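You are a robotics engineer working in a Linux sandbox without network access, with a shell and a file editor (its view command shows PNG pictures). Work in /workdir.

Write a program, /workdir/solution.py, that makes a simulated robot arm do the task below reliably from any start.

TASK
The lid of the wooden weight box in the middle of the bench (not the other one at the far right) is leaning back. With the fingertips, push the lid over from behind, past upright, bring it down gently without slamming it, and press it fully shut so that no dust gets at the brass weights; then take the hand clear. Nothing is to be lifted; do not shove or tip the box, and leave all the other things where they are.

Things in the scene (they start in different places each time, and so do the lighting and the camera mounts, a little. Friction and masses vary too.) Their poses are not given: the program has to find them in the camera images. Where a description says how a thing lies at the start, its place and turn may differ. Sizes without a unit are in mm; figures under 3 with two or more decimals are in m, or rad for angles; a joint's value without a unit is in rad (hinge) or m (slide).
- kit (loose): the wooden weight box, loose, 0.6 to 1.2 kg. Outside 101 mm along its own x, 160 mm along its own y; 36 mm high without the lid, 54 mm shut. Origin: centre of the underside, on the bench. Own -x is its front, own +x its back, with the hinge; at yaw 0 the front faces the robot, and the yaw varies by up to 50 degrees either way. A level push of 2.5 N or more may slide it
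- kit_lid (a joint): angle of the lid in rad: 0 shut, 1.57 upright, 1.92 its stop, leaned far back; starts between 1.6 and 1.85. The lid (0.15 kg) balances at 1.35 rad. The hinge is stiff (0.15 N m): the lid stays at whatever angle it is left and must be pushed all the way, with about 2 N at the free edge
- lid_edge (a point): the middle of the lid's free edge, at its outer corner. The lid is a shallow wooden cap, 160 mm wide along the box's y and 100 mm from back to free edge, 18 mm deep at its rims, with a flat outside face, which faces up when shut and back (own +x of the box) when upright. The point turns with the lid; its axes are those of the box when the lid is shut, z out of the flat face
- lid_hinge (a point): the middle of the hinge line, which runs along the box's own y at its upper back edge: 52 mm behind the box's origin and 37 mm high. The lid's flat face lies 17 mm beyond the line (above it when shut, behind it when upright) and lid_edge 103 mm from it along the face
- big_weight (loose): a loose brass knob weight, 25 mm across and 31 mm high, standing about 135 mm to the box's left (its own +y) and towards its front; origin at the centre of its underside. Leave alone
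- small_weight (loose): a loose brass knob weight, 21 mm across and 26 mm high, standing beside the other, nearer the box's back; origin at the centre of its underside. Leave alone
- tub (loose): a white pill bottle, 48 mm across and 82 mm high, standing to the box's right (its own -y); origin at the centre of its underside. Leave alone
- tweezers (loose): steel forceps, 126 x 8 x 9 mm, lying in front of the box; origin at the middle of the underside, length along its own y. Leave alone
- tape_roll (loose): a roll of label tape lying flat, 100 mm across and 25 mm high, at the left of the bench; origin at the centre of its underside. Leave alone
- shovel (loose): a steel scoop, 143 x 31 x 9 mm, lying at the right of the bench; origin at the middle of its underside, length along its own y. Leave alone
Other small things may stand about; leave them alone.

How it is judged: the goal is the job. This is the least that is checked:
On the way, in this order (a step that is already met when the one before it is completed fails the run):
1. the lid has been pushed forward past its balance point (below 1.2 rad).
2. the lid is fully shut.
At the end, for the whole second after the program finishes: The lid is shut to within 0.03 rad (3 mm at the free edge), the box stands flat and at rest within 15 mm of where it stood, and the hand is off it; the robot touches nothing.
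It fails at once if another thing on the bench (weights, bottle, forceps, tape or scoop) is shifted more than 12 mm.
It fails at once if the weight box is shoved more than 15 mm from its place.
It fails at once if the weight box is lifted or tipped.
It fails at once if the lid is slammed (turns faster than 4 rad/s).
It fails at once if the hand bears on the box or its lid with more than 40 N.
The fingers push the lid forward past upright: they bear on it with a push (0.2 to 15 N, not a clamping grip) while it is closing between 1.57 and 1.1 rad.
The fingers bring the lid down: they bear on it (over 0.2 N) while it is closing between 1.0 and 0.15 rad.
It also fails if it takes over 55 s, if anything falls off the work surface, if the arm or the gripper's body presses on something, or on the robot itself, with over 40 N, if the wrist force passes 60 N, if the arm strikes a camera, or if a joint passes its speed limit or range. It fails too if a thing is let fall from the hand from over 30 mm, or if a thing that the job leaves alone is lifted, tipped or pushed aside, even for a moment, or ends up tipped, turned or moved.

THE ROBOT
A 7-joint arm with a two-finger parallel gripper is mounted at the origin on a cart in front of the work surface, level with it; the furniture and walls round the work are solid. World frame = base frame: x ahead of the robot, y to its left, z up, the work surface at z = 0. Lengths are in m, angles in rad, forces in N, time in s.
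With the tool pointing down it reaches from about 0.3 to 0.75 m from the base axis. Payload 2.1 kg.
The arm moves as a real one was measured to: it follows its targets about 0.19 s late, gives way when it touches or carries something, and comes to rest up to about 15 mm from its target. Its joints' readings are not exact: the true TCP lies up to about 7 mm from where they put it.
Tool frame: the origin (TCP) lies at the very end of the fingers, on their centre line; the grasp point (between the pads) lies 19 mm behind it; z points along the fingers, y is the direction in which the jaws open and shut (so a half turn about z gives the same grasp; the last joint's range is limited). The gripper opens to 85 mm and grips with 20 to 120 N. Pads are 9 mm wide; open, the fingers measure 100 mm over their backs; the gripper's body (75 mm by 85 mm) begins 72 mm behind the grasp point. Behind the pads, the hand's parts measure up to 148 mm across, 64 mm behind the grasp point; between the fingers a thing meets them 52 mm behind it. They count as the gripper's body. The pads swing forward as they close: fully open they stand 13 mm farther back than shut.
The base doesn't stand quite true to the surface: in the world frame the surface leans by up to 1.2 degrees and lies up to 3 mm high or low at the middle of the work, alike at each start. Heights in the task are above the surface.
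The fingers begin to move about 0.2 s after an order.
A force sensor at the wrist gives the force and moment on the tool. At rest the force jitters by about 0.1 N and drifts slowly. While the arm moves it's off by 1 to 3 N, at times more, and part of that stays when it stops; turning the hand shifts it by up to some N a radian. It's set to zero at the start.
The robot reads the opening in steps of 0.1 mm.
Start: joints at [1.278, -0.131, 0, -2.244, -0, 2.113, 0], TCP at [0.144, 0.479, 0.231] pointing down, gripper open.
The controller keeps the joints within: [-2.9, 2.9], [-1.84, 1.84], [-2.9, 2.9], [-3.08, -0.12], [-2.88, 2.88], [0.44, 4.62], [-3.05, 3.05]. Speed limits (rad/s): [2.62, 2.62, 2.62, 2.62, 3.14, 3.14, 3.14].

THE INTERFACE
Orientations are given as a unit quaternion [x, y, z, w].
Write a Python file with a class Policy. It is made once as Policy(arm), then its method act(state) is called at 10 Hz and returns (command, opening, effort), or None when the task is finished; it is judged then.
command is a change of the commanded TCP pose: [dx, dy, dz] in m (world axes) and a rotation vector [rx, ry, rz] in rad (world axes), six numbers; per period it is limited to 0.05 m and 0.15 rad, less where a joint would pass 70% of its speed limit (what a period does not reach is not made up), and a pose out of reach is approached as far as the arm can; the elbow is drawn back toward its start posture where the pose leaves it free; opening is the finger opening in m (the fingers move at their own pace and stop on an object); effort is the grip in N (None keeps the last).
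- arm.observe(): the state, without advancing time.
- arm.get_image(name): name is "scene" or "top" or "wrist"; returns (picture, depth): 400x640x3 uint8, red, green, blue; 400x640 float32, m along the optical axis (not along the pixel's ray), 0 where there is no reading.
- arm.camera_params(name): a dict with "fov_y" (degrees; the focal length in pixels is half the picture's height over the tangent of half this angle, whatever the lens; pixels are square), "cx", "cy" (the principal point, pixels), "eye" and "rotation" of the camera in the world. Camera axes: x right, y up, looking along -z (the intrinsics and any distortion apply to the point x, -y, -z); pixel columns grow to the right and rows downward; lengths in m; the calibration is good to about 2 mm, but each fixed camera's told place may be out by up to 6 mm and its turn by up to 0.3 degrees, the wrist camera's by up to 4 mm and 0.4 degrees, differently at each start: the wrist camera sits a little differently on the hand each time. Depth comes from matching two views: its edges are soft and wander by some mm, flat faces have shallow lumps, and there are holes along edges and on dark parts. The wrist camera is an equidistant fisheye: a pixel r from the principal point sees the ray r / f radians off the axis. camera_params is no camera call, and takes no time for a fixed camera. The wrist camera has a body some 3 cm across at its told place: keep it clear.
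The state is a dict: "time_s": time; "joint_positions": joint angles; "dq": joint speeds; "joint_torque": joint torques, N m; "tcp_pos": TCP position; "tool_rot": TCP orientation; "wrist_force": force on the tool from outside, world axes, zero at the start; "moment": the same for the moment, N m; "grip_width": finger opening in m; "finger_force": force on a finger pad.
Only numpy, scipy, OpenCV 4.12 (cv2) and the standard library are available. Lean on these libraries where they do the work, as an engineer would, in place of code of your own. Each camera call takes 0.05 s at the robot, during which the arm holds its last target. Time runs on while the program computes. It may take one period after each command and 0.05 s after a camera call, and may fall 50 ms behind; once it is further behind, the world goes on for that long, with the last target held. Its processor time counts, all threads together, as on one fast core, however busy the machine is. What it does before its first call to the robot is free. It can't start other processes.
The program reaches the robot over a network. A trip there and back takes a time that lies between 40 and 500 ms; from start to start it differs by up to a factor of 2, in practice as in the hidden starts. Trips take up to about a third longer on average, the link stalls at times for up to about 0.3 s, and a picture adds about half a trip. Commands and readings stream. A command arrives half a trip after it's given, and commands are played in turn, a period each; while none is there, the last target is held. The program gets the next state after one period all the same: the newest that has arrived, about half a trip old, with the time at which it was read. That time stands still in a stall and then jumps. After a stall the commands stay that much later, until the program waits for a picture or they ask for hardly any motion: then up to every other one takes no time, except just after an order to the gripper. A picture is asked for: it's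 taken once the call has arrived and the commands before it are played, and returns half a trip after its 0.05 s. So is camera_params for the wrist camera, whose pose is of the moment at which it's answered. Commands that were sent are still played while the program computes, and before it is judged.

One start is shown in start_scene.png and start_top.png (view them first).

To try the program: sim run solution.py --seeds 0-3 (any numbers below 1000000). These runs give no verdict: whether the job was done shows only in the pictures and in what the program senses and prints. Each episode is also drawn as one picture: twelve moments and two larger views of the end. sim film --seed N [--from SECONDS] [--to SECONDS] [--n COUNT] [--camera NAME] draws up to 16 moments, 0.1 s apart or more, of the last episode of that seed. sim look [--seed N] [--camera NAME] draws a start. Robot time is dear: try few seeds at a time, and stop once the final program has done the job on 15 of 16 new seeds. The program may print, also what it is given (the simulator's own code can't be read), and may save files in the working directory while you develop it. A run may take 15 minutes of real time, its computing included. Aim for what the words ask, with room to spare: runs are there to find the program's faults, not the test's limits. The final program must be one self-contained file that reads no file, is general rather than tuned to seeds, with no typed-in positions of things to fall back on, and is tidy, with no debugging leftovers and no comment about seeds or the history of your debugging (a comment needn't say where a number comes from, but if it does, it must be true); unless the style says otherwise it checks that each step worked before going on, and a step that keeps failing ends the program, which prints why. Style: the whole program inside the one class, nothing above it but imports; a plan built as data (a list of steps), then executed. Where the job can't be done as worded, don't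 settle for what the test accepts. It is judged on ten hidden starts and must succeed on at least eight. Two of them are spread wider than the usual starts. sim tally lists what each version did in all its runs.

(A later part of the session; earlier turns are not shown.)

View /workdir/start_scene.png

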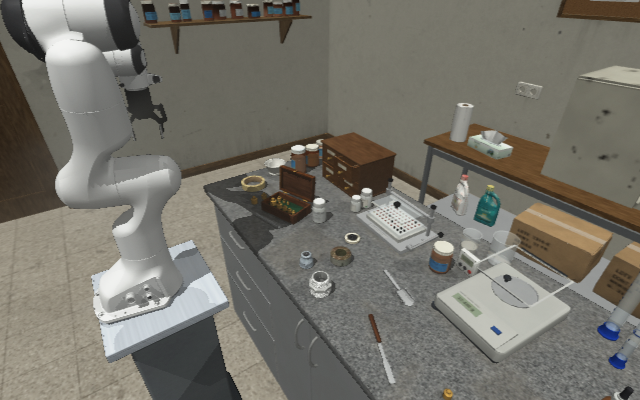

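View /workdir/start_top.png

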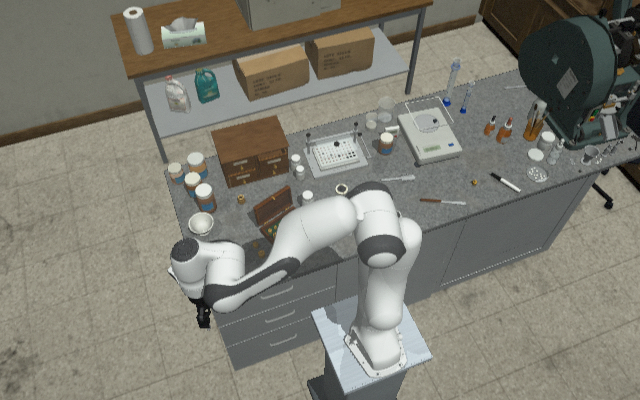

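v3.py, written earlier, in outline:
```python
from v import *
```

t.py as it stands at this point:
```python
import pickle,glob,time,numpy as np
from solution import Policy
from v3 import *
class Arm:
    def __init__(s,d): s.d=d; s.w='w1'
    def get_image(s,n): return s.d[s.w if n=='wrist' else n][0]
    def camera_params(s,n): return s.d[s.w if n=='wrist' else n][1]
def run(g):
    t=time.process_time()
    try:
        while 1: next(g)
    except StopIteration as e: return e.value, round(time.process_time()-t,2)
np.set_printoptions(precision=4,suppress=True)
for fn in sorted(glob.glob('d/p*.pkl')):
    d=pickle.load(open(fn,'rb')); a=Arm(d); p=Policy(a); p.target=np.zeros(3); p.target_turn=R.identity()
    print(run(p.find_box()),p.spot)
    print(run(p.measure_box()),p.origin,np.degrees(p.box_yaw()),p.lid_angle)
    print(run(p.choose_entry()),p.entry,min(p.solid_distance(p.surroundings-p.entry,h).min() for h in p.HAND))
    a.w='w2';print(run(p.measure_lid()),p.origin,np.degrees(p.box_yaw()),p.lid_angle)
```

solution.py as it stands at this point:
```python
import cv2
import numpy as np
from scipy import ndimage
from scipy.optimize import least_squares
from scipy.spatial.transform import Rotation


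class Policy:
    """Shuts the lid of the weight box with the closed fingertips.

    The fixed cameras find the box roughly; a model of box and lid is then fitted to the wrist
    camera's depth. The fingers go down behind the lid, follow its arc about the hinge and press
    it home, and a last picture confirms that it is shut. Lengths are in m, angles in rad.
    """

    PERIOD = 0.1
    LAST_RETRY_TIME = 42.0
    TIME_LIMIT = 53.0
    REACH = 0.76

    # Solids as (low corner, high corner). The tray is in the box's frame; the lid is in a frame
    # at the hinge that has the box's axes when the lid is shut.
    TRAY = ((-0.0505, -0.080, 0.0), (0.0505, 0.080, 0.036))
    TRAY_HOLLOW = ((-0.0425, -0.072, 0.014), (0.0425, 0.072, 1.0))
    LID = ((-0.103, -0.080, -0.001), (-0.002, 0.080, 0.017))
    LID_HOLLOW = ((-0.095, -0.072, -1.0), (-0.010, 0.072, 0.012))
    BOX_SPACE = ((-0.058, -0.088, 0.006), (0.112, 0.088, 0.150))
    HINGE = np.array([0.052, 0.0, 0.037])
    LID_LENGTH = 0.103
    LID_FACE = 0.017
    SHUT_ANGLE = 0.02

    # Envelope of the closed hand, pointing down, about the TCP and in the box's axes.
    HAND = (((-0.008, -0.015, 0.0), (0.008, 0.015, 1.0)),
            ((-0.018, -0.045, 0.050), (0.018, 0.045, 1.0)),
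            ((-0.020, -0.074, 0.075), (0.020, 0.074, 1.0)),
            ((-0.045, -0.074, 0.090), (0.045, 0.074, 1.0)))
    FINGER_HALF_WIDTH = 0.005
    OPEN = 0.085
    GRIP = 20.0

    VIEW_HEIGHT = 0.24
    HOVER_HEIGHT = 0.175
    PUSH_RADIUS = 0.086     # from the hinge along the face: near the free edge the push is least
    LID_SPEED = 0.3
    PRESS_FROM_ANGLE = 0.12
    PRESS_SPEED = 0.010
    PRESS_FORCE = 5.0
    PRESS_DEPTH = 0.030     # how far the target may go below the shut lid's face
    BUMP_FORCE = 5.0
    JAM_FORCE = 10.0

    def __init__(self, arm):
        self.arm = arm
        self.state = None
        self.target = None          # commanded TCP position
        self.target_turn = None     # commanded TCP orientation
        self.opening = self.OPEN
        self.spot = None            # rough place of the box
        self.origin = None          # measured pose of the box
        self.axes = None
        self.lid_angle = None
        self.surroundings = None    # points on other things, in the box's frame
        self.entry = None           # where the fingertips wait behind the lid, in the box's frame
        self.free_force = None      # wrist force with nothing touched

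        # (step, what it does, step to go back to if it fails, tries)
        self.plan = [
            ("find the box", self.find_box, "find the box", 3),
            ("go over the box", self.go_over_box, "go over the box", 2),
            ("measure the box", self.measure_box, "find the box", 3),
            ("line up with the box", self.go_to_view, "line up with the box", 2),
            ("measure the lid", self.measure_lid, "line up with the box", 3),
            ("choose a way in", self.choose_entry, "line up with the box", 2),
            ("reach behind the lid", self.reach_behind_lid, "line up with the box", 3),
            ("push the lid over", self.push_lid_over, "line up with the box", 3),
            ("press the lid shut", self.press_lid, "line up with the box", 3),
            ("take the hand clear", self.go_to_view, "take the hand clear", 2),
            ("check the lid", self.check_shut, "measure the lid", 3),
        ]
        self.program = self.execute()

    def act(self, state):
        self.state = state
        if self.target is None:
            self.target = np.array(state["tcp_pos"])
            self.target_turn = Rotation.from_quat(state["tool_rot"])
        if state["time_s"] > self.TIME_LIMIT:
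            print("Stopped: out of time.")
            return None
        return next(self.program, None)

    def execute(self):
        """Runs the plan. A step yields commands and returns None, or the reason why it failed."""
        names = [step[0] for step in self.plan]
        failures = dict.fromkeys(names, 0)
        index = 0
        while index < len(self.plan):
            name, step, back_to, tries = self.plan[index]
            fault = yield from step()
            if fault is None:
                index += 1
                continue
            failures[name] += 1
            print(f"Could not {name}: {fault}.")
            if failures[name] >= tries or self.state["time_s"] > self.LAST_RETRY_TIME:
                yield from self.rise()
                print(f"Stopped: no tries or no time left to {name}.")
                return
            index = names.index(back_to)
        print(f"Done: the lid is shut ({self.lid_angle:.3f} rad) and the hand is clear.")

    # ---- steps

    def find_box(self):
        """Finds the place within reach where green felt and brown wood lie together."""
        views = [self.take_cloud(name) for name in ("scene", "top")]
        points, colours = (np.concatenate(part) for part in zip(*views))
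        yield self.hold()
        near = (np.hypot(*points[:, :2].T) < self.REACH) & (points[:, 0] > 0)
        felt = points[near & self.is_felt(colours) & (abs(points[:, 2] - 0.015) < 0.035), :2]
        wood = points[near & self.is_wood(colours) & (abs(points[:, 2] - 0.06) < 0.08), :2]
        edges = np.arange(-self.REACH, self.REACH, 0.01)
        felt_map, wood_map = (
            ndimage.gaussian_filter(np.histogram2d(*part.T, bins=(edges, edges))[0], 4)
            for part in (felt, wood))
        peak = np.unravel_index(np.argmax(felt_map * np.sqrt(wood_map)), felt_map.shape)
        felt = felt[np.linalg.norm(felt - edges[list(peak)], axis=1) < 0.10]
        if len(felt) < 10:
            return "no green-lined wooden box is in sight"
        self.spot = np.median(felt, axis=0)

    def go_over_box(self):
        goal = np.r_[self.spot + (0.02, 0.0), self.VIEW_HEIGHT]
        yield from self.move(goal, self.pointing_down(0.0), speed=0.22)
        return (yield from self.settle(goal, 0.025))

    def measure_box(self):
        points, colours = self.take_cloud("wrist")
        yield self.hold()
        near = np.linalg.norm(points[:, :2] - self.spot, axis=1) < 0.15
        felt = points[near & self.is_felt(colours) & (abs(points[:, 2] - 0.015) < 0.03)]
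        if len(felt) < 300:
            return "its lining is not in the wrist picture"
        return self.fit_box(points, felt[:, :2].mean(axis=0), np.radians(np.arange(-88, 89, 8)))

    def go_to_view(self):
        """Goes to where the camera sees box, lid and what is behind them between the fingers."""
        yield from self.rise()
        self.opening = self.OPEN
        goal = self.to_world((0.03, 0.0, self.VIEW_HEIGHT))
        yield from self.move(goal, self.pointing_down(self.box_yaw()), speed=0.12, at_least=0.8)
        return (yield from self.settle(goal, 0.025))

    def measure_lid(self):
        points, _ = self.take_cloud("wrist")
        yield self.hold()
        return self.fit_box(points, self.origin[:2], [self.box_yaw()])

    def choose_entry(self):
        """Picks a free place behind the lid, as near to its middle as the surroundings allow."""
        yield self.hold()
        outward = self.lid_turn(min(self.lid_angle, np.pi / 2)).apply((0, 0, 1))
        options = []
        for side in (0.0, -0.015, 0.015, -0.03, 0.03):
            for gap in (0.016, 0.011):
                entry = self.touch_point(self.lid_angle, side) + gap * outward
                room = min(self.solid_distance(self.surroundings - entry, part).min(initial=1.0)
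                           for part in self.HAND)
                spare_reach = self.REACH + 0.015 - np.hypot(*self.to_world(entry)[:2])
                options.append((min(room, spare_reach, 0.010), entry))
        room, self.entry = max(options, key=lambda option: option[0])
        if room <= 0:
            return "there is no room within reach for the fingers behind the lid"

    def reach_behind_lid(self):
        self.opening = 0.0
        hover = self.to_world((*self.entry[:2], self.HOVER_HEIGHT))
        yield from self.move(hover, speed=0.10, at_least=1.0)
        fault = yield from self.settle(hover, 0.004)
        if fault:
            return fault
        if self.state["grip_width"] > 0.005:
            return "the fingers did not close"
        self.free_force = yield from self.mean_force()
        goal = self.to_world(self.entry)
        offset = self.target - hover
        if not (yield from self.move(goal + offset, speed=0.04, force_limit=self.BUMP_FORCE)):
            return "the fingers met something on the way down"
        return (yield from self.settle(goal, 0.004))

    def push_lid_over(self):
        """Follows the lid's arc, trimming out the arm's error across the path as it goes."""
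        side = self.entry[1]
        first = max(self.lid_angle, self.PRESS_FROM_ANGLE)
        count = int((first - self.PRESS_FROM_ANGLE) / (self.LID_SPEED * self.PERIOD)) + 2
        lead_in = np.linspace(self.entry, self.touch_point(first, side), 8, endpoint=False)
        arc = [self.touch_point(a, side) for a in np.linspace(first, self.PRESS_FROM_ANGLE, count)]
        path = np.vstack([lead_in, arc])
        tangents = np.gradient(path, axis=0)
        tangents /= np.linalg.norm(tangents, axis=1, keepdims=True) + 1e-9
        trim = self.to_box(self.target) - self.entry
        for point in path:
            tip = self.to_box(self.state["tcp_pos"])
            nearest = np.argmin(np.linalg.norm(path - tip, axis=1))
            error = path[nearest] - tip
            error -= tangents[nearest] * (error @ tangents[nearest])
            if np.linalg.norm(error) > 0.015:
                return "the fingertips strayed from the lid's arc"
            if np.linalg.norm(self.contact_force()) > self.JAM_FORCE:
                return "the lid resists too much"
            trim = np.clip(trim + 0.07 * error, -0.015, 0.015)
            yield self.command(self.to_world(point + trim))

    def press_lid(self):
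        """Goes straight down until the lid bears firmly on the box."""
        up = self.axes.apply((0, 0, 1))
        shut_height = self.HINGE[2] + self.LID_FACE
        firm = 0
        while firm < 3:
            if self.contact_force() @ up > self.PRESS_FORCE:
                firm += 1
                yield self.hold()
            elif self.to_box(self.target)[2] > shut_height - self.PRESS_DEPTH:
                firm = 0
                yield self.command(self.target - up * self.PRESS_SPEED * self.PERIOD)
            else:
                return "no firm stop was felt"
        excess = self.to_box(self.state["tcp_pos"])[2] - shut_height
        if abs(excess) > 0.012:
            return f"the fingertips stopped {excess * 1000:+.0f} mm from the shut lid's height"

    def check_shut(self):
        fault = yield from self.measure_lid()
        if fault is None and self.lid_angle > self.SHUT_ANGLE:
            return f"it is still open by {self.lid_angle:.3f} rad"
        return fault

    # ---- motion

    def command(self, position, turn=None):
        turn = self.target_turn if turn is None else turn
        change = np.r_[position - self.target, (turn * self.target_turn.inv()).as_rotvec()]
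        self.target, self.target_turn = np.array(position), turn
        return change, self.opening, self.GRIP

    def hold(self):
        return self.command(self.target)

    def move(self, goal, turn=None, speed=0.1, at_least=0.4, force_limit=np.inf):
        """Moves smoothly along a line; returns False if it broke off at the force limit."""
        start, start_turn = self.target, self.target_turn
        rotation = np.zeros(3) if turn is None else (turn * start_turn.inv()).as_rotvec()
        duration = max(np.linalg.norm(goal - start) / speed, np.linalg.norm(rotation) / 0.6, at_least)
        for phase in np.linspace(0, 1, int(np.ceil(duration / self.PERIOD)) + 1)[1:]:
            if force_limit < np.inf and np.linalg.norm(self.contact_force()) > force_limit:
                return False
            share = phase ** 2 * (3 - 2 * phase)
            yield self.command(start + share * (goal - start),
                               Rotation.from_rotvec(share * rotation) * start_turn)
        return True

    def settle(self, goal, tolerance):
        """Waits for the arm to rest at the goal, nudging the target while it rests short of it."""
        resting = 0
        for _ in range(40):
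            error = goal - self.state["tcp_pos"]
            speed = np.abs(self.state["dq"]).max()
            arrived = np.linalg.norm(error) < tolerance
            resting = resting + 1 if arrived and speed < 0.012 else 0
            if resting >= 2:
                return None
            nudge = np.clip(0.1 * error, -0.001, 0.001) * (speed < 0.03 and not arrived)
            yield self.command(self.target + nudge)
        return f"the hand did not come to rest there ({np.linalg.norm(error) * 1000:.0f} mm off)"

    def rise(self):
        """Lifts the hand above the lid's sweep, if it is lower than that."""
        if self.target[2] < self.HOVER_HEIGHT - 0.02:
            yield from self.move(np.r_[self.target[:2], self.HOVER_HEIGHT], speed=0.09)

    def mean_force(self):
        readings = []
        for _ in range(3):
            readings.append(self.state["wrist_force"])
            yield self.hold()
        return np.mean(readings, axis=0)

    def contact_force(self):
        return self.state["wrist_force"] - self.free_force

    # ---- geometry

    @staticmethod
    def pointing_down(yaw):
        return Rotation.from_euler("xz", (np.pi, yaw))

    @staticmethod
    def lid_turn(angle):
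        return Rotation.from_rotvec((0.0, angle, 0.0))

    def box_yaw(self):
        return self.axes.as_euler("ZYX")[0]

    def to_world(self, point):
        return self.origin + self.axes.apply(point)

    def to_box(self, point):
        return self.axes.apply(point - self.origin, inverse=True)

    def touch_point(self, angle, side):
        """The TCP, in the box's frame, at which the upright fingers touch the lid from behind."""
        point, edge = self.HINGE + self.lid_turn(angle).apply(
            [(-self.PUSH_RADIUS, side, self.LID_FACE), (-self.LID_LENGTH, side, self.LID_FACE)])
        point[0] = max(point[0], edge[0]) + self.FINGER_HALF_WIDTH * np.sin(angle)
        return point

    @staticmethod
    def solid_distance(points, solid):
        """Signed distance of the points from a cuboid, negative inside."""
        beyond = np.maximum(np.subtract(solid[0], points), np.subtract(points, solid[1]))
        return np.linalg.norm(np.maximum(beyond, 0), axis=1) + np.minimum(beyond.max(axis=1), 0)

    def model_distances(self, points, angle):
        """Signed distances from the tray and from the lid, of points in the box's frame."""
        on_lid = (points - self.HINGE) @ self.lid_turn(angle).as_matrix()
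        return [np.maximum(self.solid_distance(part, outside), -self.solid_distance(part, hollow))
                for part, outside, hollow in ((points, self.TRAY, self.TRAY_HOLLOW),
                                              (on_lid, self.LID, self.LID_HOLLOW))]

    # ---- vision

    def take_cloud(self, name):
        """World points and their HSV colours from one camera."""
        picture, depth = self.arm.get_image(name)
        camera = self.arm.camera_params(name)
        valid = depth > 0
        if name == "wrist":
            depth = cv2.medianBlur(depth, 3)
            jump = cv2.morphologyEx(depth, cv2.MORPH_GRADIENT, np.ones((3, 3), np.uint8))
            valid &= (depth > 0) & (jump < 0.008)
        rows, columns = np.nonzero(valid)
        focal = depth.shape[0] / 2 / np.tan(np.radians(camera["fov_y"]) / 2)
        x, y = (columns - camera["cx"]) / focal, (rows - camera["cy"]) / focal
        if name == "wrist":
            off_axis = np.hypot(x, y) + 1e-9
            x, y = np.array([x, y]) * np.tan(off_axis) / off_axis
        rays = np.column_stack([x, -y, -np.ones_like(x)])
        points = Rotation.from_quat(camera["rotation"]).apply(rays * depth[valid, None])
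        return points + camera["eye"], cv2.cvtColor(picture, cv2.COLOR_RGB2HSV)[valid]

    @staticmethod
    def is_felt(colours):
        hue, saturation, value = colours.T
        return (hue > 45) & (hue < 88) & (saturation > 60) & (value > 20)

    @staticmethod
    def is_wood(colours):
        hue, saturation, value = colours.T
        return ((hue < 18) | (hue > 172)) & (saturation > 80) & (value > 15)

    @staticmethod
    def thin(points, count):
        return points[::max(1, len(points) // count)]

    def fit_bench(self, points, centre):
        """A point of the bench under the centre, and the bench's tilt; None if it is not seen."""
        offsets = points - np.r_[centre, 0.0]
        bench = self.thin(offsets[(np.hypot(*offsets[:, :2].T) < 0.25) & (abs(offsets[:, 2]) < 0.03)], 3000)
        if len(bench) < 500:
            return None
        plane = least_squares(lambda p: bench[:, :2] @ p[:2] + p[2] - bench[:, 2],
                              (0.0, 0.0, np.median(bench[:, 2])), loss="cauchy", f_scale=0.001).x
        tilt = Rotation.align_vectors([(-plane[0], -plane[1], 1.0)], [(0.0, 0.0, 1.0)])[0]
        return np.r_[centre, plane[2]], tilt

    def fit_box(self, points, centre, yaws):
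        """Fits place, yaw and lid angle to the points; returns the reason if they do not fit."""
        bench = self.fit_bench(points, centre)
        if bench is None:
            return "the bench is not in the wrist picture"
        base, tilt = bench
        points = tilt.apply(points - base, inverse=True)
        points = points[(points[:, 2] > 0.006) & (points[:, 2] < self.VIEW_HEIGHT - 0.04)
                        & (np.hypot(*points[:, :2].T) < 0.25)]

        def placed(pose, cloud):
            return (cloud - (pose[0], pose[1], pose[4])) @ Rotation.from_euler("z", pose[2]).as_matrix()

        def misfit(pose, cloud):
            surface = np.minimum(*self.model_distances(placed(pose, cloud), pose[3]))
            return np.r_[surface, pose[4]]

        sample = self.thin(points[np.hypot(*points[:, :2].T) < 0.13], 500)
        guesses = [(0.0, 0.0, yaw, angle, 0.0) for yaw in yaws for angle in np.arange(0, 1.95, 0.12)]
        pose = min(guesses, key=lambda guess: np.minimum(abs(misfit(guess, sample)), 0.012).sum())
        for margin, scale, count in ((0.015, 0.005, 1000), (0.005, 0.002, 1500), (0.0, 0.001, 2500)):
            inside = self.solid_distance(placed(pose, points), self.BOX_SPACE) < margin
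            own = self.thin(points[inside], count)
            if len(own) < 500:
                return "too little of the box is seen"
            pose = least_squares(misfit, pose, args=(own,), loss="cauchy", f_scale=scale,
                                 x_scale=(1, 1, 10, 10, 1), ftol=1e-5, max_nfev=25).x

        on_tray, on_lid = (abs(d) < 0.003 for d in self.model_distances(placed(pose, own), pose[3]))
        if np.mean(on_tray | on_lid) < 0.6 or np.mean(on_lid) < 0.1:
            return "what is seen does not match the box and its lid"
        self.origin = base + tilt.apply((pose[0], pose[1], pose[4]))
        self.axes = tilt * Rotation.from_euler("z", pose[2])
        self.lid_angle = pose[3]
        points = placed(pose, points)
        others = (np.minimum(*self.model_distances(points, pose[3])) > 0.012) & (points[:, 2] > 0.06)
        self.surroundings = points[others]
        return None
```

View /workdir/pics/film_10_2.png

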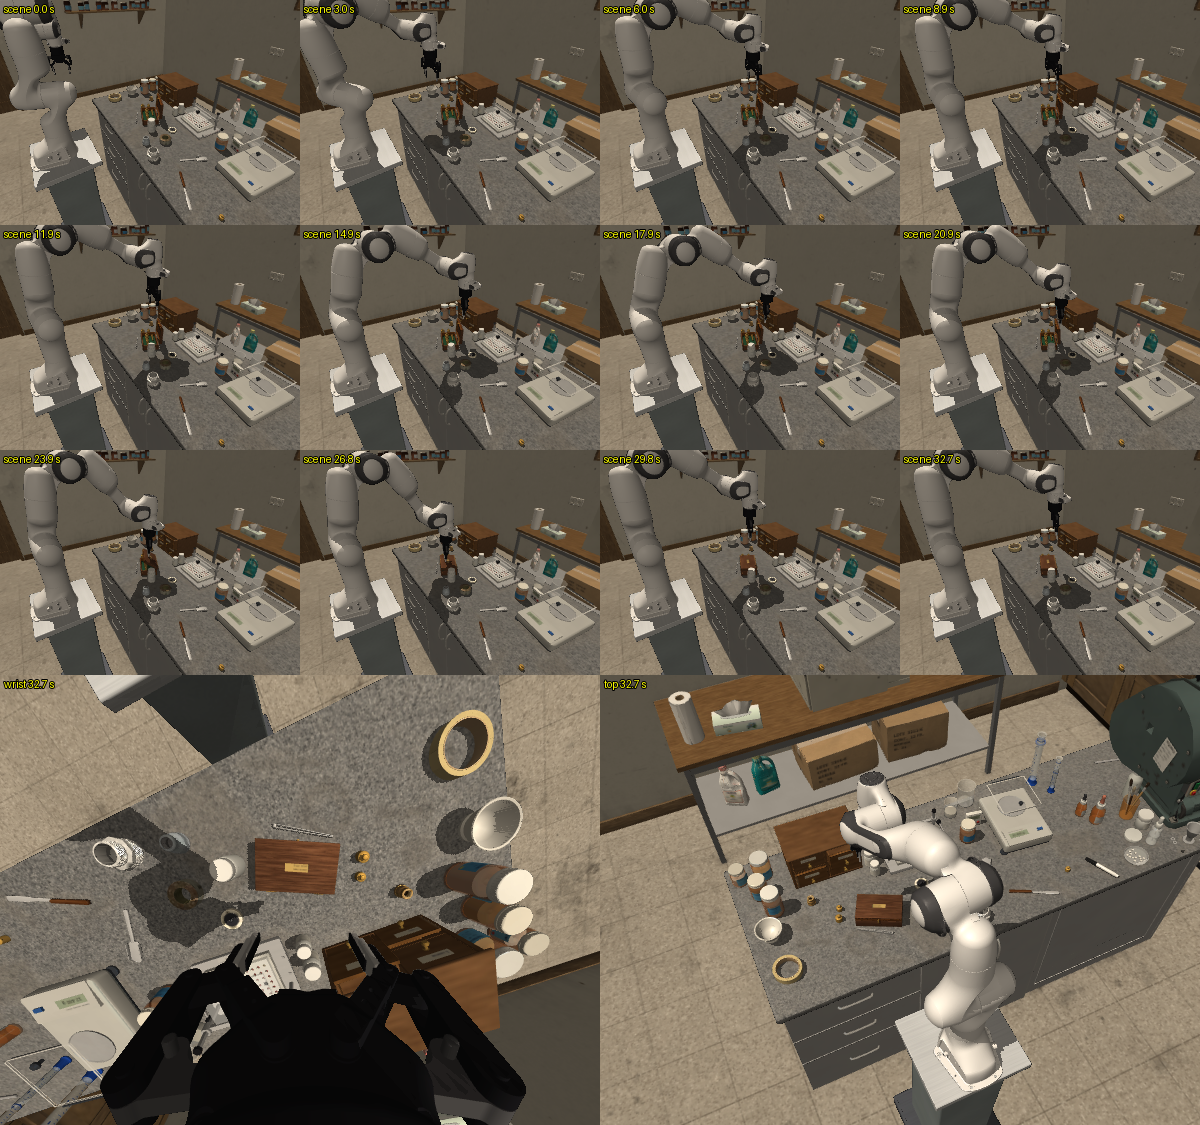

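```bash
cd /workdir; cat > ov.py <<'E'
import pickle,glob,sys,time,numpy as np,cv2,itertools
from scipy.spatial.transform import Rotation as R
from solution import Policy
from v3 import plot
from t0 import run
def proj(P,c):
    q=R.from_quat(c['rotation']).inv().apply(P-c['eye']);x,y,z=q[:,0],-q[:,1],-q[:,2]
    r=np.hypot(x,y);t=np.arctan2(r,z);f=200/np.tan(np.radians(c['fov_y'])/2)
    return np.c_[c['cx']+f*t*x/r,c['cy']+f*t*y/r]
def edges(s):
    C=np.array(list(itertools.product(*zip(*s))))
    return np.vstack([np.linspace(a,b,25) for a,b in itertools.combinations(C,2) if (a!=b).sum()==1])
class Arm:
    def get_image(s,n): return s.p[1]
    def camera_params(s,n): return s.p[2]
rows=[]
for fn in sorted(glob.glob('d/r*.pkl'))[int(sys.argv[1]):int(sys.argv[2])]:
    d=pickle.load(open(fn,'rb'));a=Arm();p=Policy(a);p.target=np.zeros(3);p.target_turn=R.identity()
    p.spot=d['fits'][0][0][:2]+.005;row=[];row2=[]
    for i,pic in enumerate([x for x in d['pics'] if x[0]=='wrist'][:3]):
        a.p=pic;r=run(p.measure_box() if i==0 else p.measure_lid())
        print(r,np.round(p.origin*1e3,1),'%.1f %.3f'%(np.degrees(p.box_yaw()),p.lid_angle))
        im=cv2.resize(pic[1][0][...,::-1],None,fx=2.5,fy=2.5)
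        E=np.vstack([edges(p.TRAY),p.HINGE+p.lid_turn(p.lid_angle).apply(edges(p.LID))])
        for u in proj(p.to_world(E),pic[2]): cv2.circle(im,tuple(((u+.5)*2.5-.5).round().astype(int).tolist()),1,(0,255,255),-1)
        row.append(im[130:690,500:1100])
        P,C=p.take_cloud('wrist');Q=p.to_box(P);m=(Q[:,2]>.006)&(Q[:,2]<.16)&(abs(Q[:,:2]).max(1)<.12)
        row2.append(plot(Q[m,1],-Q[m,0],cv2.cvtColor(C[m][None],cv2.COLOR_HSV2RGB)[0],(-.1,.101,-.11,.06),3000)[:,:600])
    rows+=[np.hstack(row),np.hstack(row2)]
    print()
cv2.imwrite('a.png',np.vstack(rows[:4]))
E
cat > t0.py <<'E'
import time
def run(g):
    t=time.process_time()
    try:
        while 1: next(g)
    except StopIteration as e: return e.value, round(time.process_time()-t,2)
E
OMP_NUM_THREADS=1 python3 ov.py 0 2
```

View /workdir/a.png

```text
(None, 0.26) [553.7  35.3   1.6] -24.8 1.612
(None, 0.14) [551.1  31.7   1.3] -22.1 1.610
(None, 0.13) [544.9  30.7   1.2] -26.3 -0.000

(None, 0.17) [559.2 202.1   2.2] 55.9 1.605
(None, 0.12) [559.2 205.6   2.5] 55.8 1.625
(None, 0.11) [557.7 207.6   2.2] 55.7 0.001
```

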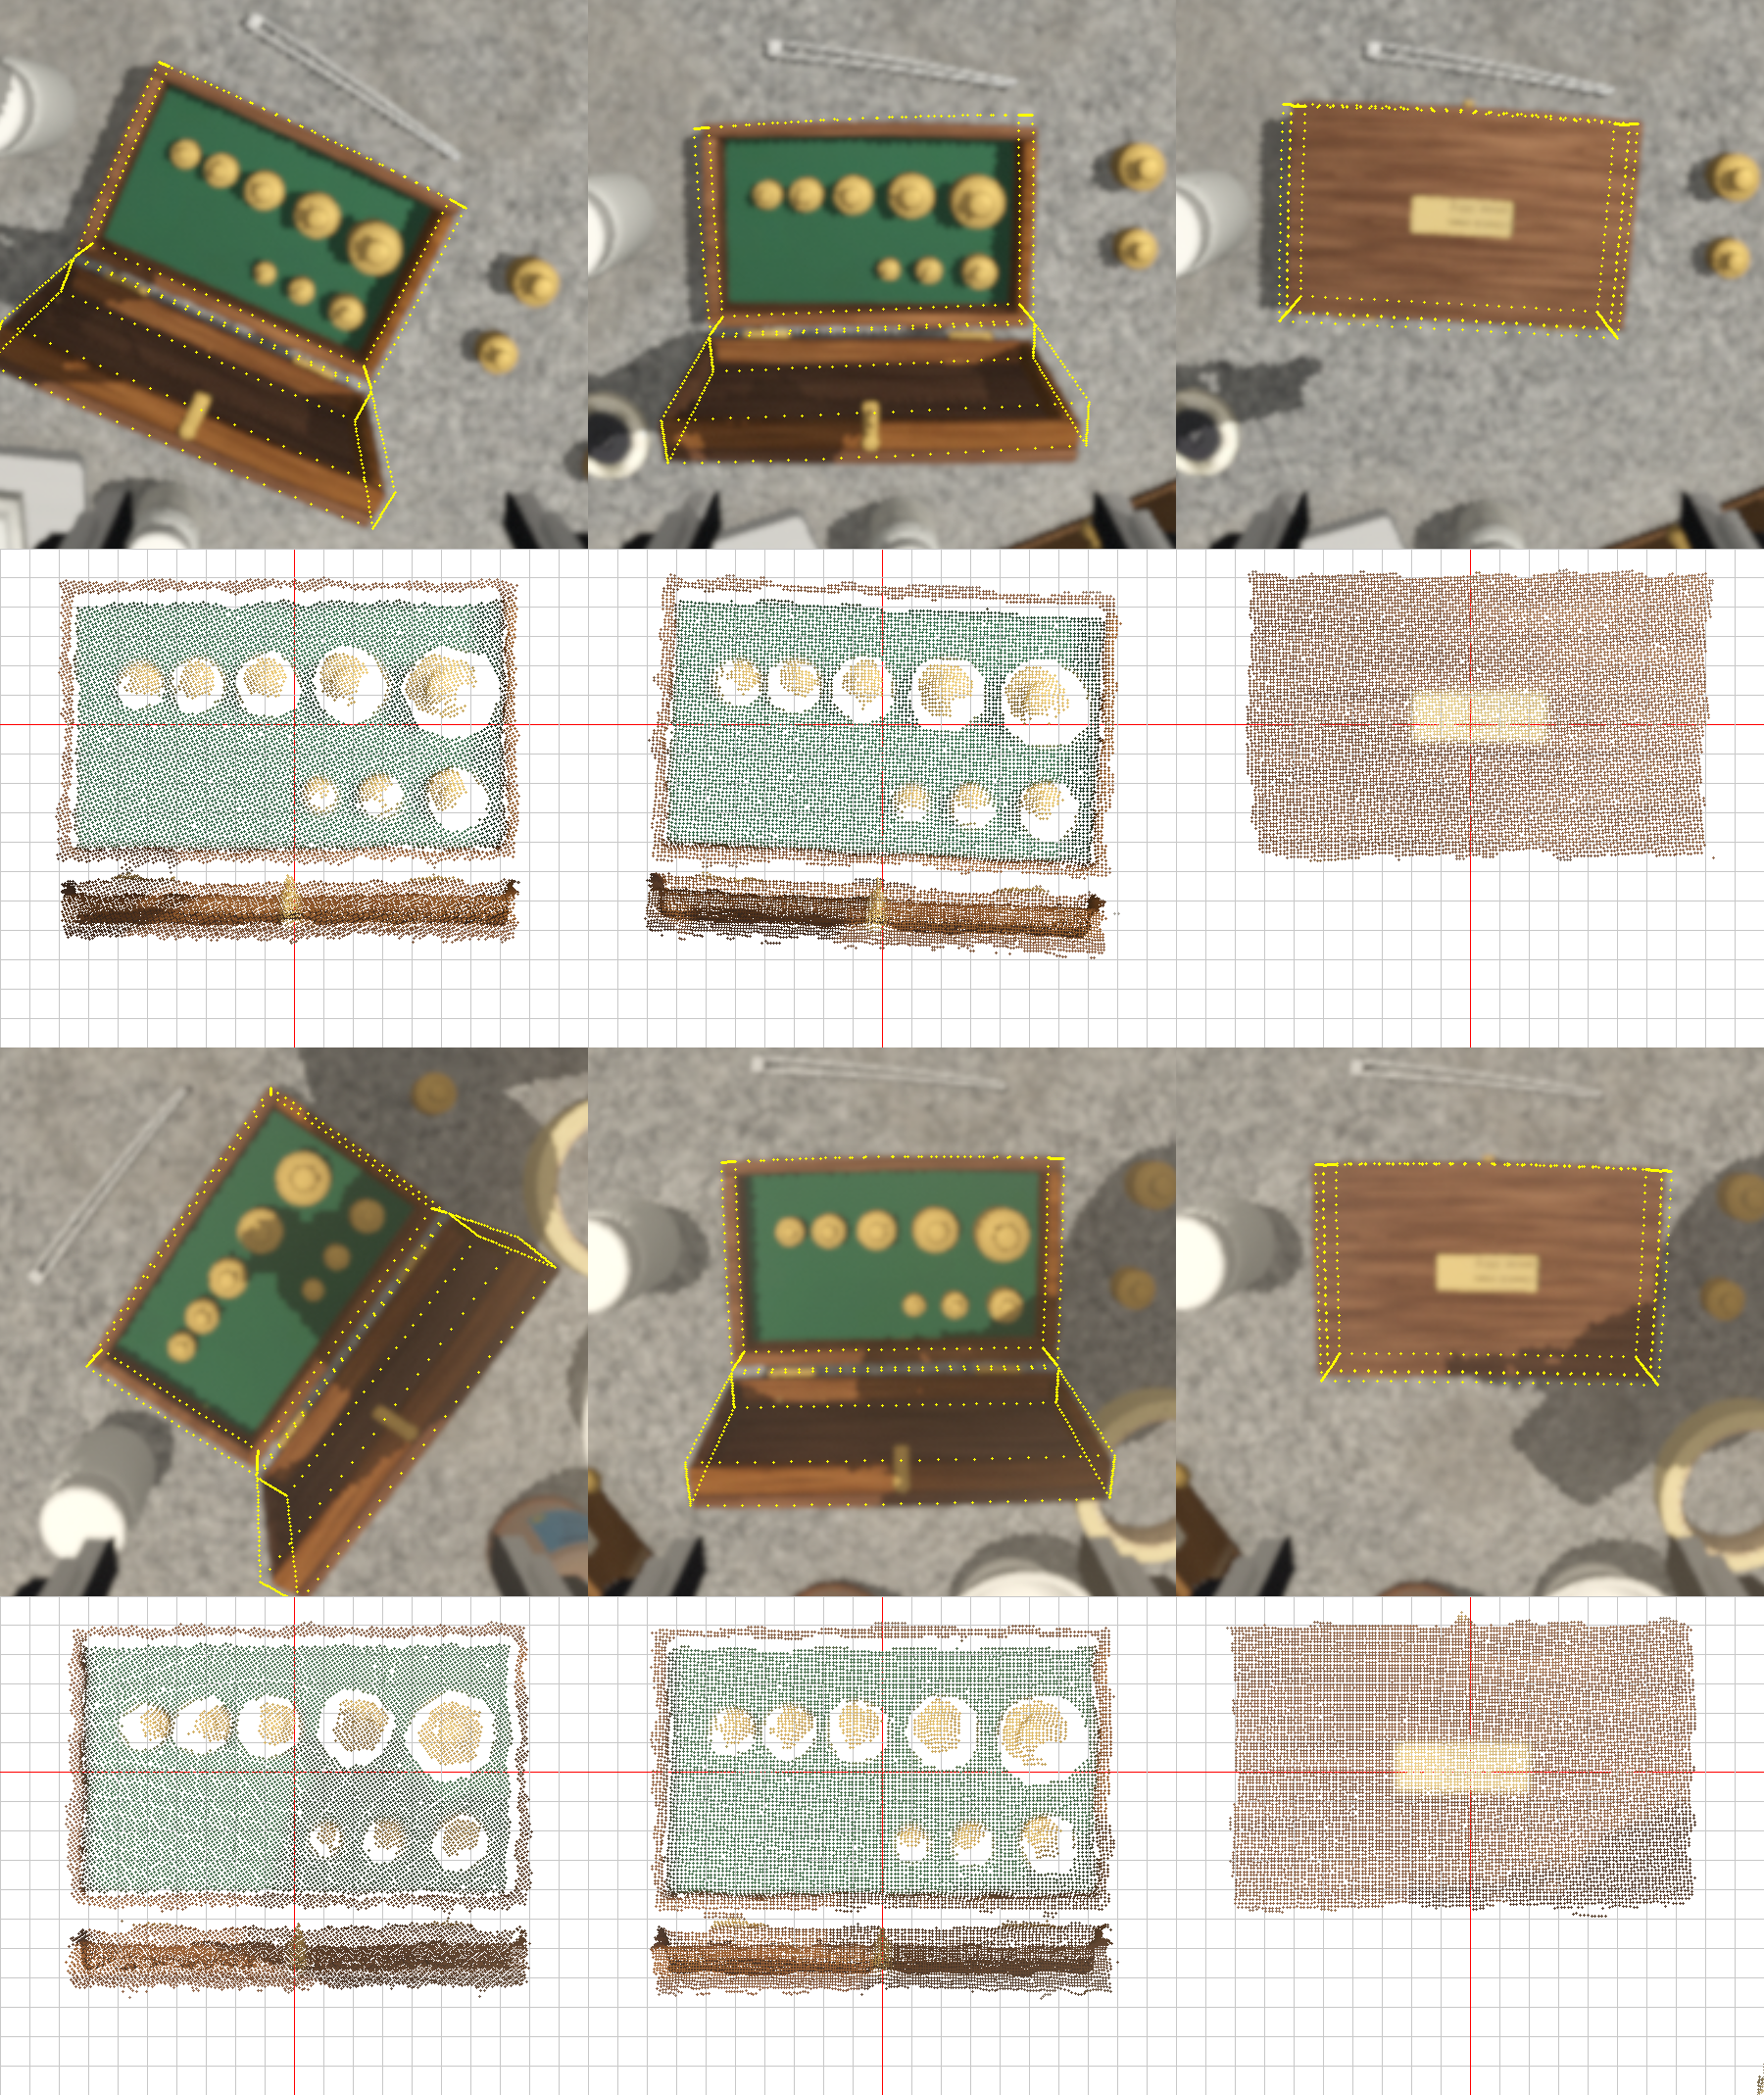

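```bash
cd /workdir; python3 - <<'E'
s=open('solution.py').read()
def rep(a,b):
    global s
    assert s.count(a)==1,a
    s=s.replace(a,b)
rep("""    BOX_SPACE =""","""    LID_BACKED = ((-0.103, -0.080, -0.001), (-0.002, 0.080, 0.040))
    BOX_SPACE =""")
rep("""    PUSH_RADIUS = 0.086     # from the hinge along the face: near the free edge the push is least
    LID_SPEED = 0.3
    PRESS_FROM_ANGLE = 0.12
""","""    # (lid angles, values). The fingertips start near the free edge, where the push is least, and
    # slip towards the hinge, so that their friction holds the box down instead of lifting it.
    PUSH_RADIUS = ((0.0, 1.1, 1.7), (0.078, 0.081, 0.090))
    LID_SPEED = ((0.9, 1.3), (0.35, 0.22))
    PRESS_FROM_ANGLE = 0.06
""")
rep("""        self.state = None
""","""        self.state = None
        self.hand_speed = 0.0
""")
rep("""        self.state = state
        if self.target is None:
            self.target = np.array(state["tcp_pos"])
            self.target_turn = Rotation.from_quat(state["tool_rot"])
""","""        last, self.state = self.state, state
        turn = Rotation.from_quat(state["tool_rot"])
        if last is None:
            self.target, self.target_turn = np.array(state["tcp_pos"]), turn
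        elif state["time_s"] > last["time_s"]:
            # A turn counts as the movement of a point 0.2 m from the TCP, such as the camera.
            moved = (np.linalg.norm(state["tcp_pos"] - last["tcp_pos"])
                     + 0.2 * (turn * Rotation.from_quat(last["tool_rot"]).inv()).magnitude())
            self.hand_speed = moved / (state["time_s"] - last["time_s"])
""")
rep("""        first = max(self.lid_angle, self.PRESS_FROM_ANGLE)
        count = int((first - self.PRESS_FROM_ANGLE) / (self.LID_SPEED * self.PERIOD)) + 2
        lead_in = np.linspace(self.entry, self.touch_point(first, side), 8, endpoint=False)
        arc = [self.touch_point(a, side) for a in np.linspace(first, self.PRESS_FROM_ANGLE, count)]
        path = np.vstack([lead_in, arc])
""","""        angles = [self.lid_angle]
        while angles[-1] > self.PRESS_FROM_ANGLE:
            angles.append(angles[-1] - np.interp(angles[-1], *self.LID_SPEED) * self.PERIOD)
        arc = [self.touch_point(angle, side) for angle in angles]
        path = np.vstack([np.linspace(self.entry, arc[0], 8, endpoint=False), arc])
""")
rep("""            trim = np.clip(trim + 0.07 * error, -0.015, 0.015)
""","""            beyond_slack = error - np.clip(error, -0.002, 0.002)
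            trim = np.clip(trim + 0.07 * beyond_slack, -0.015, 0.015)
""")
rep("""            if self.contact_force() @ up > self.PRESS_FORCE:
                firm += 1""","""            force = self.contact_force() @ up
            stalled = self.hand_speed < self.PRESS_SPEED / 2
            if force > (self.PRESS_FORCE if stalled else self.JAM_FORCE):
                firm += 1""")
rep("""            speed = np.abs(self.state["dq"]).max()
""","")
rep("arrived and speed < 0.012 else","arrived and self.hand_speed < 0.004 else")
rep("(speed < 0.03 and not arrived)","(self.hand_speed < 0.010 and not arrived)")
rep("""        point, edge = self.HINGE + self.lid_turn(angle).apply(
            [(-self.PUSH_RADIUS, side,""","""        radius = np.interp(angle, *self.PUSH_RADIUS)
        point, edge = self.HINGE + self.lid_turn(angle).apply(
            [(-radius, side,""")
rep('''    def model_distances(self, points, angle):
        """Signed distances from the tray and from the lid, of points in the box's frame."""
        on_lid = (points - self.HINGE) @ self.lid_turn(angle).as_matrix()
''','''    def model_distances(self, points, angle, backed=False):
        """Signed distances from the tray and from the lid, of points in the box's frame.

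        A backed lid is thickened outwards, so that points on the inside of an open lid are not
        drawn to its hidden outer face.
        """
        on_lid = (points - self.HINGE) @ self.lid_turn(angle).as_matrix()
        lid = self.LID_BACKED if backed else self.LID
''')
rep("(on_lid, self.LID, self.LID_HOLLOW)","(on_lid, lid, self.LID_HOLLOW)")
rep("""        def misfit(pose, cloud):
            surface = np.minimum(*self.model_distances(placed(pose, cloud), pose[3]))
""","""        def misfit(pose, cloud, backed=False):
            surface = np.minimum(*self.model_distances(placed(pose, cloud), pose[3], backed))
""")
rep("""            pose = least_squares(misfit, pose, args=(own,), loss="cauchy", f_scale=scale,""","""            backed = margin > 0 and pose[3] > 1.45
            pose = least_squares(misfit, pose, args=(own, backed), loss="cauchy", f_scale=scale,""")
open('solution.py','w').write(s)
E
cat > mv.py <<'E'
# box displacement relative to the bench texture, plus picture of what else changed
import pickle,glob,sys,numpy as np,cv2
from scipy.spatial.transform import Rotation as R
def proj(P,c):
    q=R.from_quat(c['rotation']).inv().apply(P-c['eye']);x,y,z=q[:,0],-q[:,1],-q[:,2]
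    r=np.hypot(x,y);t=np.arctan2(r,z);f=200/np.tan(np.radians(c['fov_y'])/2)
    return np.c_[c['cx']+f*t*x/r,c['cy']+f*t*y/r]
def ortho(pic,o,q,z):
    X,Y=np.mgrid[-150:170,-220:220]*1e-3
    u=proj(o+R.from_quat(q).apply(np.c_[X.ravel(),Y.ravel(),np.full(X.size,z)]),pic[2]).astype(np.float32).reshape(*X.shape,2)
    return cv2.remap(pic[1][0],u[...,0],u[...,1],cv2.INTER_LINEAR)
def rect(im):
    h=cv2.cvtColor(im,cv2.COLOR_RGB2HSV);m=(h[...,1]>55)
    return m
T=[]
for fn in sorted(glob.glob('d/r*.pkl'))[int(sys.argv[1]):]:
    d=pickle.load(open(fn,'rb'));W=[x for x in d['pics'] if x[0]=='wrist'];F=d['fits']
    if len(F)<3: print('short');continue
    o,q,a=F[1];A=ortho(W[1],o,q,0);B=ortho(W[-1],o,q,0)
    g=[cv2.cvtColor(x,cv2.COLOR_RGB2GRAY).astype(np.float32) for x in(A,B)]
    g=[np.clip(np.log(x+5)-cv2.GaussianBlur(np.log(x+5),(0,0),5),-.1,.1) for x in g]
    m=np.full(g[0].shape,255,np.uint8);m[80:,100:340]=0;m[250:]=0
    s,_=cv2.phaseCorrelate(g[0]*(m>0),g[1]*(m>0));w=np.float32([[1,0,s[0]],[0,1,s[1]]])
    cc,w=cv2.findTransformECC(g[0],g[1],w,cv2.MOTION_EUCLIDEAN,(3,100,1e-5),m,3)
    # front wall position from colour: open rim at 36 mm, shut lid at 54 mm
    out=[]
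    for pic,z,ww in((W[1],.036,None),(W[-1],.054,w)):
        I=ortho(pic,o,q,z)
        if ww is not None: I=cv2.warpAffine(I,ww,(440,320),flags=cv2.WARP_INVERSE_MAP|1)
        S=cv2.GaussianBlur((I[...,0].astype(np.float32)-I[...,2])/(I.sum(2)+1.),(0,0),1)
        e=[]
        for y0,y1 in((155,200),(240,285)):
            p=np.diff(S[75:108,y0:y1].mean(1));k=p.argmax();e.append(75+k+.5-150)
        out.append((np.mean(e),np.degrees((e[1]-e[0])/85),I))
    c=R.from_quat(q).inv().apply(F[-1][0]-o)*1e3;u=cv2.invertAffineTransform(w)@[c[1]+220,c[0]+150,1]
    print(fn[-8:-4],'xy %.0f %.0f lid0 %.2f'%(o[0]*1e3,o[1]*1e3,a),'cc %.2f'%cc,'fit shift x %.1f y %.1f'%(u[1]-150,u[0]-220),'| front edge dx %.1f dyaw %.1f'%(out[1][0]-out[0][0],out[1][1]-out[0][1]),'end lid %.3f'%F[-1][2])
    B=cv2.warpAffine(B,w,(440,320),flags=cv2.WARP_INVERSE_MAP|1)
    T.append(cv2.addWeighted(A,.5,B,.5,0)[...,::-1])
while len(T)%4:T.append(T[0]*0)
cv2.imwrite('b.png',np.vstack([np.hstack(T[i:i+4]) for i in range(0,len(T),4)]))
E
OMP_NUM_THREADS=1 python3 ov.py 0 2; OMP_NUM_THREADS=1 python3 t.py; python3 mv.py 0
```

```text
(None, 0.31) [553.7  35.3   1.6] -24.8 1.612
(None, 0.15) [553.2  31.9   1.3] -24.9 1.613
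(None, 0.12) [547.2  35.4   1.2] -26.4 -0.000

(None, 0.18) [559.2 202.1   2.2] 55.9 1.605
(None, 0.14) [559.2 205.6   2.5] 55.8 1.624
(None, 0.12) [557.7 207.6   2.2] 55.7 0.001

(None, 0.05) [0.4537 0.0544]
(None, 0.21) [0.4603 0.0433 0.0031] -51.23831257587877 1.7506586851198767
(None, 0.0) [0.1081 0.     0.1225] 0.1362497115036528
(None, 0.15) [0.4646 0.0481 0.0028] -50.88587197009315 1.759302131402765
(None, 0.04) [0.5431 0.0318]
(None, 0.2) [0.5301 0.0325 0.0027] 6.801670666095516 1.5882471160142455
(None, 0.01) [0.0918 0.     0.125 ] 0.08667856454911788
(None, 0.13) [0.5299 0.0337 0.0025] 7.325633279309789 1.577049696472907
(None, 0.04) [0.5604 0.2176]
(None, 0.22) [0.5583 0.2031 0.0019] 55.78846985211414 1.6069819829140908
(None, 0.03) [0.0937 0.     0.1249] 0.09057803434806332
(None, 0.13) [0.5566 0.2021 0.0015] 56.08228783877715 1.6091928272096314
(None, 0.04) [0.5586 0.0481]
(None, 0.27) [0.5535 0.0358 0.0017] -25.017995826018815 1.6207756177734352
(None, 0.02) [0.0951 0.     0.1249] 0.057095891464592624
(None, 0.15) [0.5527 0.0341 0.0014] -24.672898892276635 1.612770737014169
5989 xy 551 32 lid0 1.61 cc 0.90 fit shift x -5.1 y -3.7 | front edge dx -9.0 dyaw 1.3 end lid -0.000
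7587 xy 559 206 lid0 1.62 cc 0.94 fit shift x 0.9 y 1.9 | front edge dx 0.0 dyaw 0.0 end lid 0.001
```

```bash
cd /workdir; mv d/r* old/; cat solution.py dbg_tail.py > dbg.py; sim run dbg.py --seeds 2-5; python3 mv.py 0
```

View /workdir/b.png

```text
seed 2: ran (27.52 s, 0.17 s of it while the program computed)
  peaks (forces smoothed over 0.04 s; joint_speed as a share of its limit): {'wrist_N': 5.73, 'joint_speed': 0.21}
  printed:
    fit [553.7  35.7   1.5] yaw -24.8 lid 1.606
    fit [552.7  32.    1.4] yaw -24.8 lid 1.615
    fit [550.9  35.    1.2] yaw -23.5 lid -0.001
    Done: the lid is shut (-0.001 rad) and the hand is clear.
    find@0.0 go@0.7 measure@4.5 line@5.1 measure@7.0 choose@7.6 reach@7.7 push@14.1 press@20.3 take@22.2 check@25.4
    entry [ 95.   0. 125.] room 58 r 0.637
    push maxF [2.1 1.6 3. ] last tip [-13.9   1.7  74.7] cmd [-23.9  -1.7  59.1]
    press maxF [1.9 1.5 5.3] last tip [-23.8   0.1  53.1] cmd [-23.9  -1.7  43.1]
seed 3: ran (28.29 s, 0.12 s of it while the program computed)
  peaks (forces smoothed over 0.04 s; joint_speed as a share of its limit): {'wrist_N': 7.81, 'joint_speed': 0.18}
  printed:
    fit [529.5  33.1   2.6] yaw 6.9 lid 1.598
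    fit [530.   32.7   2.8] yaw 6.8 lid 1.590
    fit [530.1  32.6   2.7] yaw 9.1 lid -0.001
    Done: the lid is shut (-0.001 rad) and the hand is clear.
    find@0.0 go@0.9 measure@4.8 line@5.7 measure@7.4 choose@8.3 reach@8.4 push@14.1 press@20.2 take@22.5 check@25.8
    entry [ 92.   0. 125.] room 86 r 0.623
    push maxF [2.2 0.9 3.2] last tip [-11.    2.8  76.3] cmd [-22.9   1.6  60.1]
    press maxF [2.3 0.8 5.8] last tip [-22.8   2.8  51.8] cmd [-22.9   1.6  40.1]
seed 4: ran (30.28 s, 0.2 s of it while the program computed)
  peaks (forces smoothed over 0.04 s; joint_speed as a share of its limit): {'wrist_N': 6.54, 'joint_speed': 0.25}
  printed:
    fit [ 5.522e+02 -5.800e+01 -4.000e-01] yaw -39.6 lid 1.685
    fit [551.4 -59.2  -0.7] yaw -39.3 lid 1.679
    fit [555.6 -59.3  -1. ] yaw -39.4 lid 0.002
    Done: the lid is shut (0.002 rad) and the hand is clear.
    find@0.0 go@0.9 measure@5.0 line@6.0 measure@8.3 choose@9.2 reach@9.3 push@16.2 press@22.7 take@24.5 check@27.8
    entry [101.   0. 124.] room 72 r 0.645
    push maxF [2.3 1.9 3.1] last tip [-12.7   0.9  76.6] cmd [-24.   -3.4  58.4]
    press maxF [1.5 1.3 5.1] last tip [-23.2  -1.1  55. ] cmd [-24.   -3.4  43.4]
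seed 5: ran (29.85 s, 0.12 s of it while the program computed)
  peaks (forces smoothed over 0.04 s; joint_speed as a share of its limit): {'wrist_N': 7.4, 'joint_speed': 0.25}
  printed:
    fit [ 5.472e+02  8.290e+01 -3.000e-01] yaw -36.3 lid 1.810
    fit [547.8  83.3  -0.6] yaw -36.3 lid 1.809
    fit [550.3  83.3  -0.6] yaw -36.4 lid 0.000
    Done: the lid is shut (0.000 rad) and the hand is clear.
    find@0.0 go@0.8 measure@4.5 line@5.3 measure@7.4 choose@8.2 reach@8.3 push@15.4 press@22.5 take@24.3 check@27.6
    entry [114.   0. 120.] room 45 r 0.642
    push maxF [2.4 1.8 3.4] last tip [-14.1  -0.5  76.1] cmd [-24.   -3.6  57.3]
    press maxF [1.2 1.4 6.2] last tip [-22.9  -1.2  55.2] cmd [-24.   -3.6  42.3]
seed 2 drawn, picture: /workdir/pics/film_14_2.png
seed 3 drawn, picture: /workdir/pics/film_14_3.png
seed 4 drawn, picture: /workdir/pics/film_14_4.png
seed 5 drawn, picture: /workdir/pics/film_14_5.png
4 run
7427 xy 530 33 lid0 1.59 cc 0.90 fit shift x 0.3 y 0.0 | front edge dx 0.0 dyaw 0.0 end lid -0.001
9392 xy 553 32 lid0 1.61 cc 0.91 fit shift x -3.0 y 2.6 | front edge dx -1.0 dyaw 0.0 end lid -0.001
3836 xy 551 -59 lid0 1.68 cc 0.98 fit shift x 3.1 y 2.9 | front edge dx -0.5 dyaw -0.7 end lid 0.002
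4986 xy 548 83 lid0 1.81 cc 0.89 fit shift x 2.0 y 1.7 | front edge dx -1.0 dyaw 0.0 end lid 0.000
```

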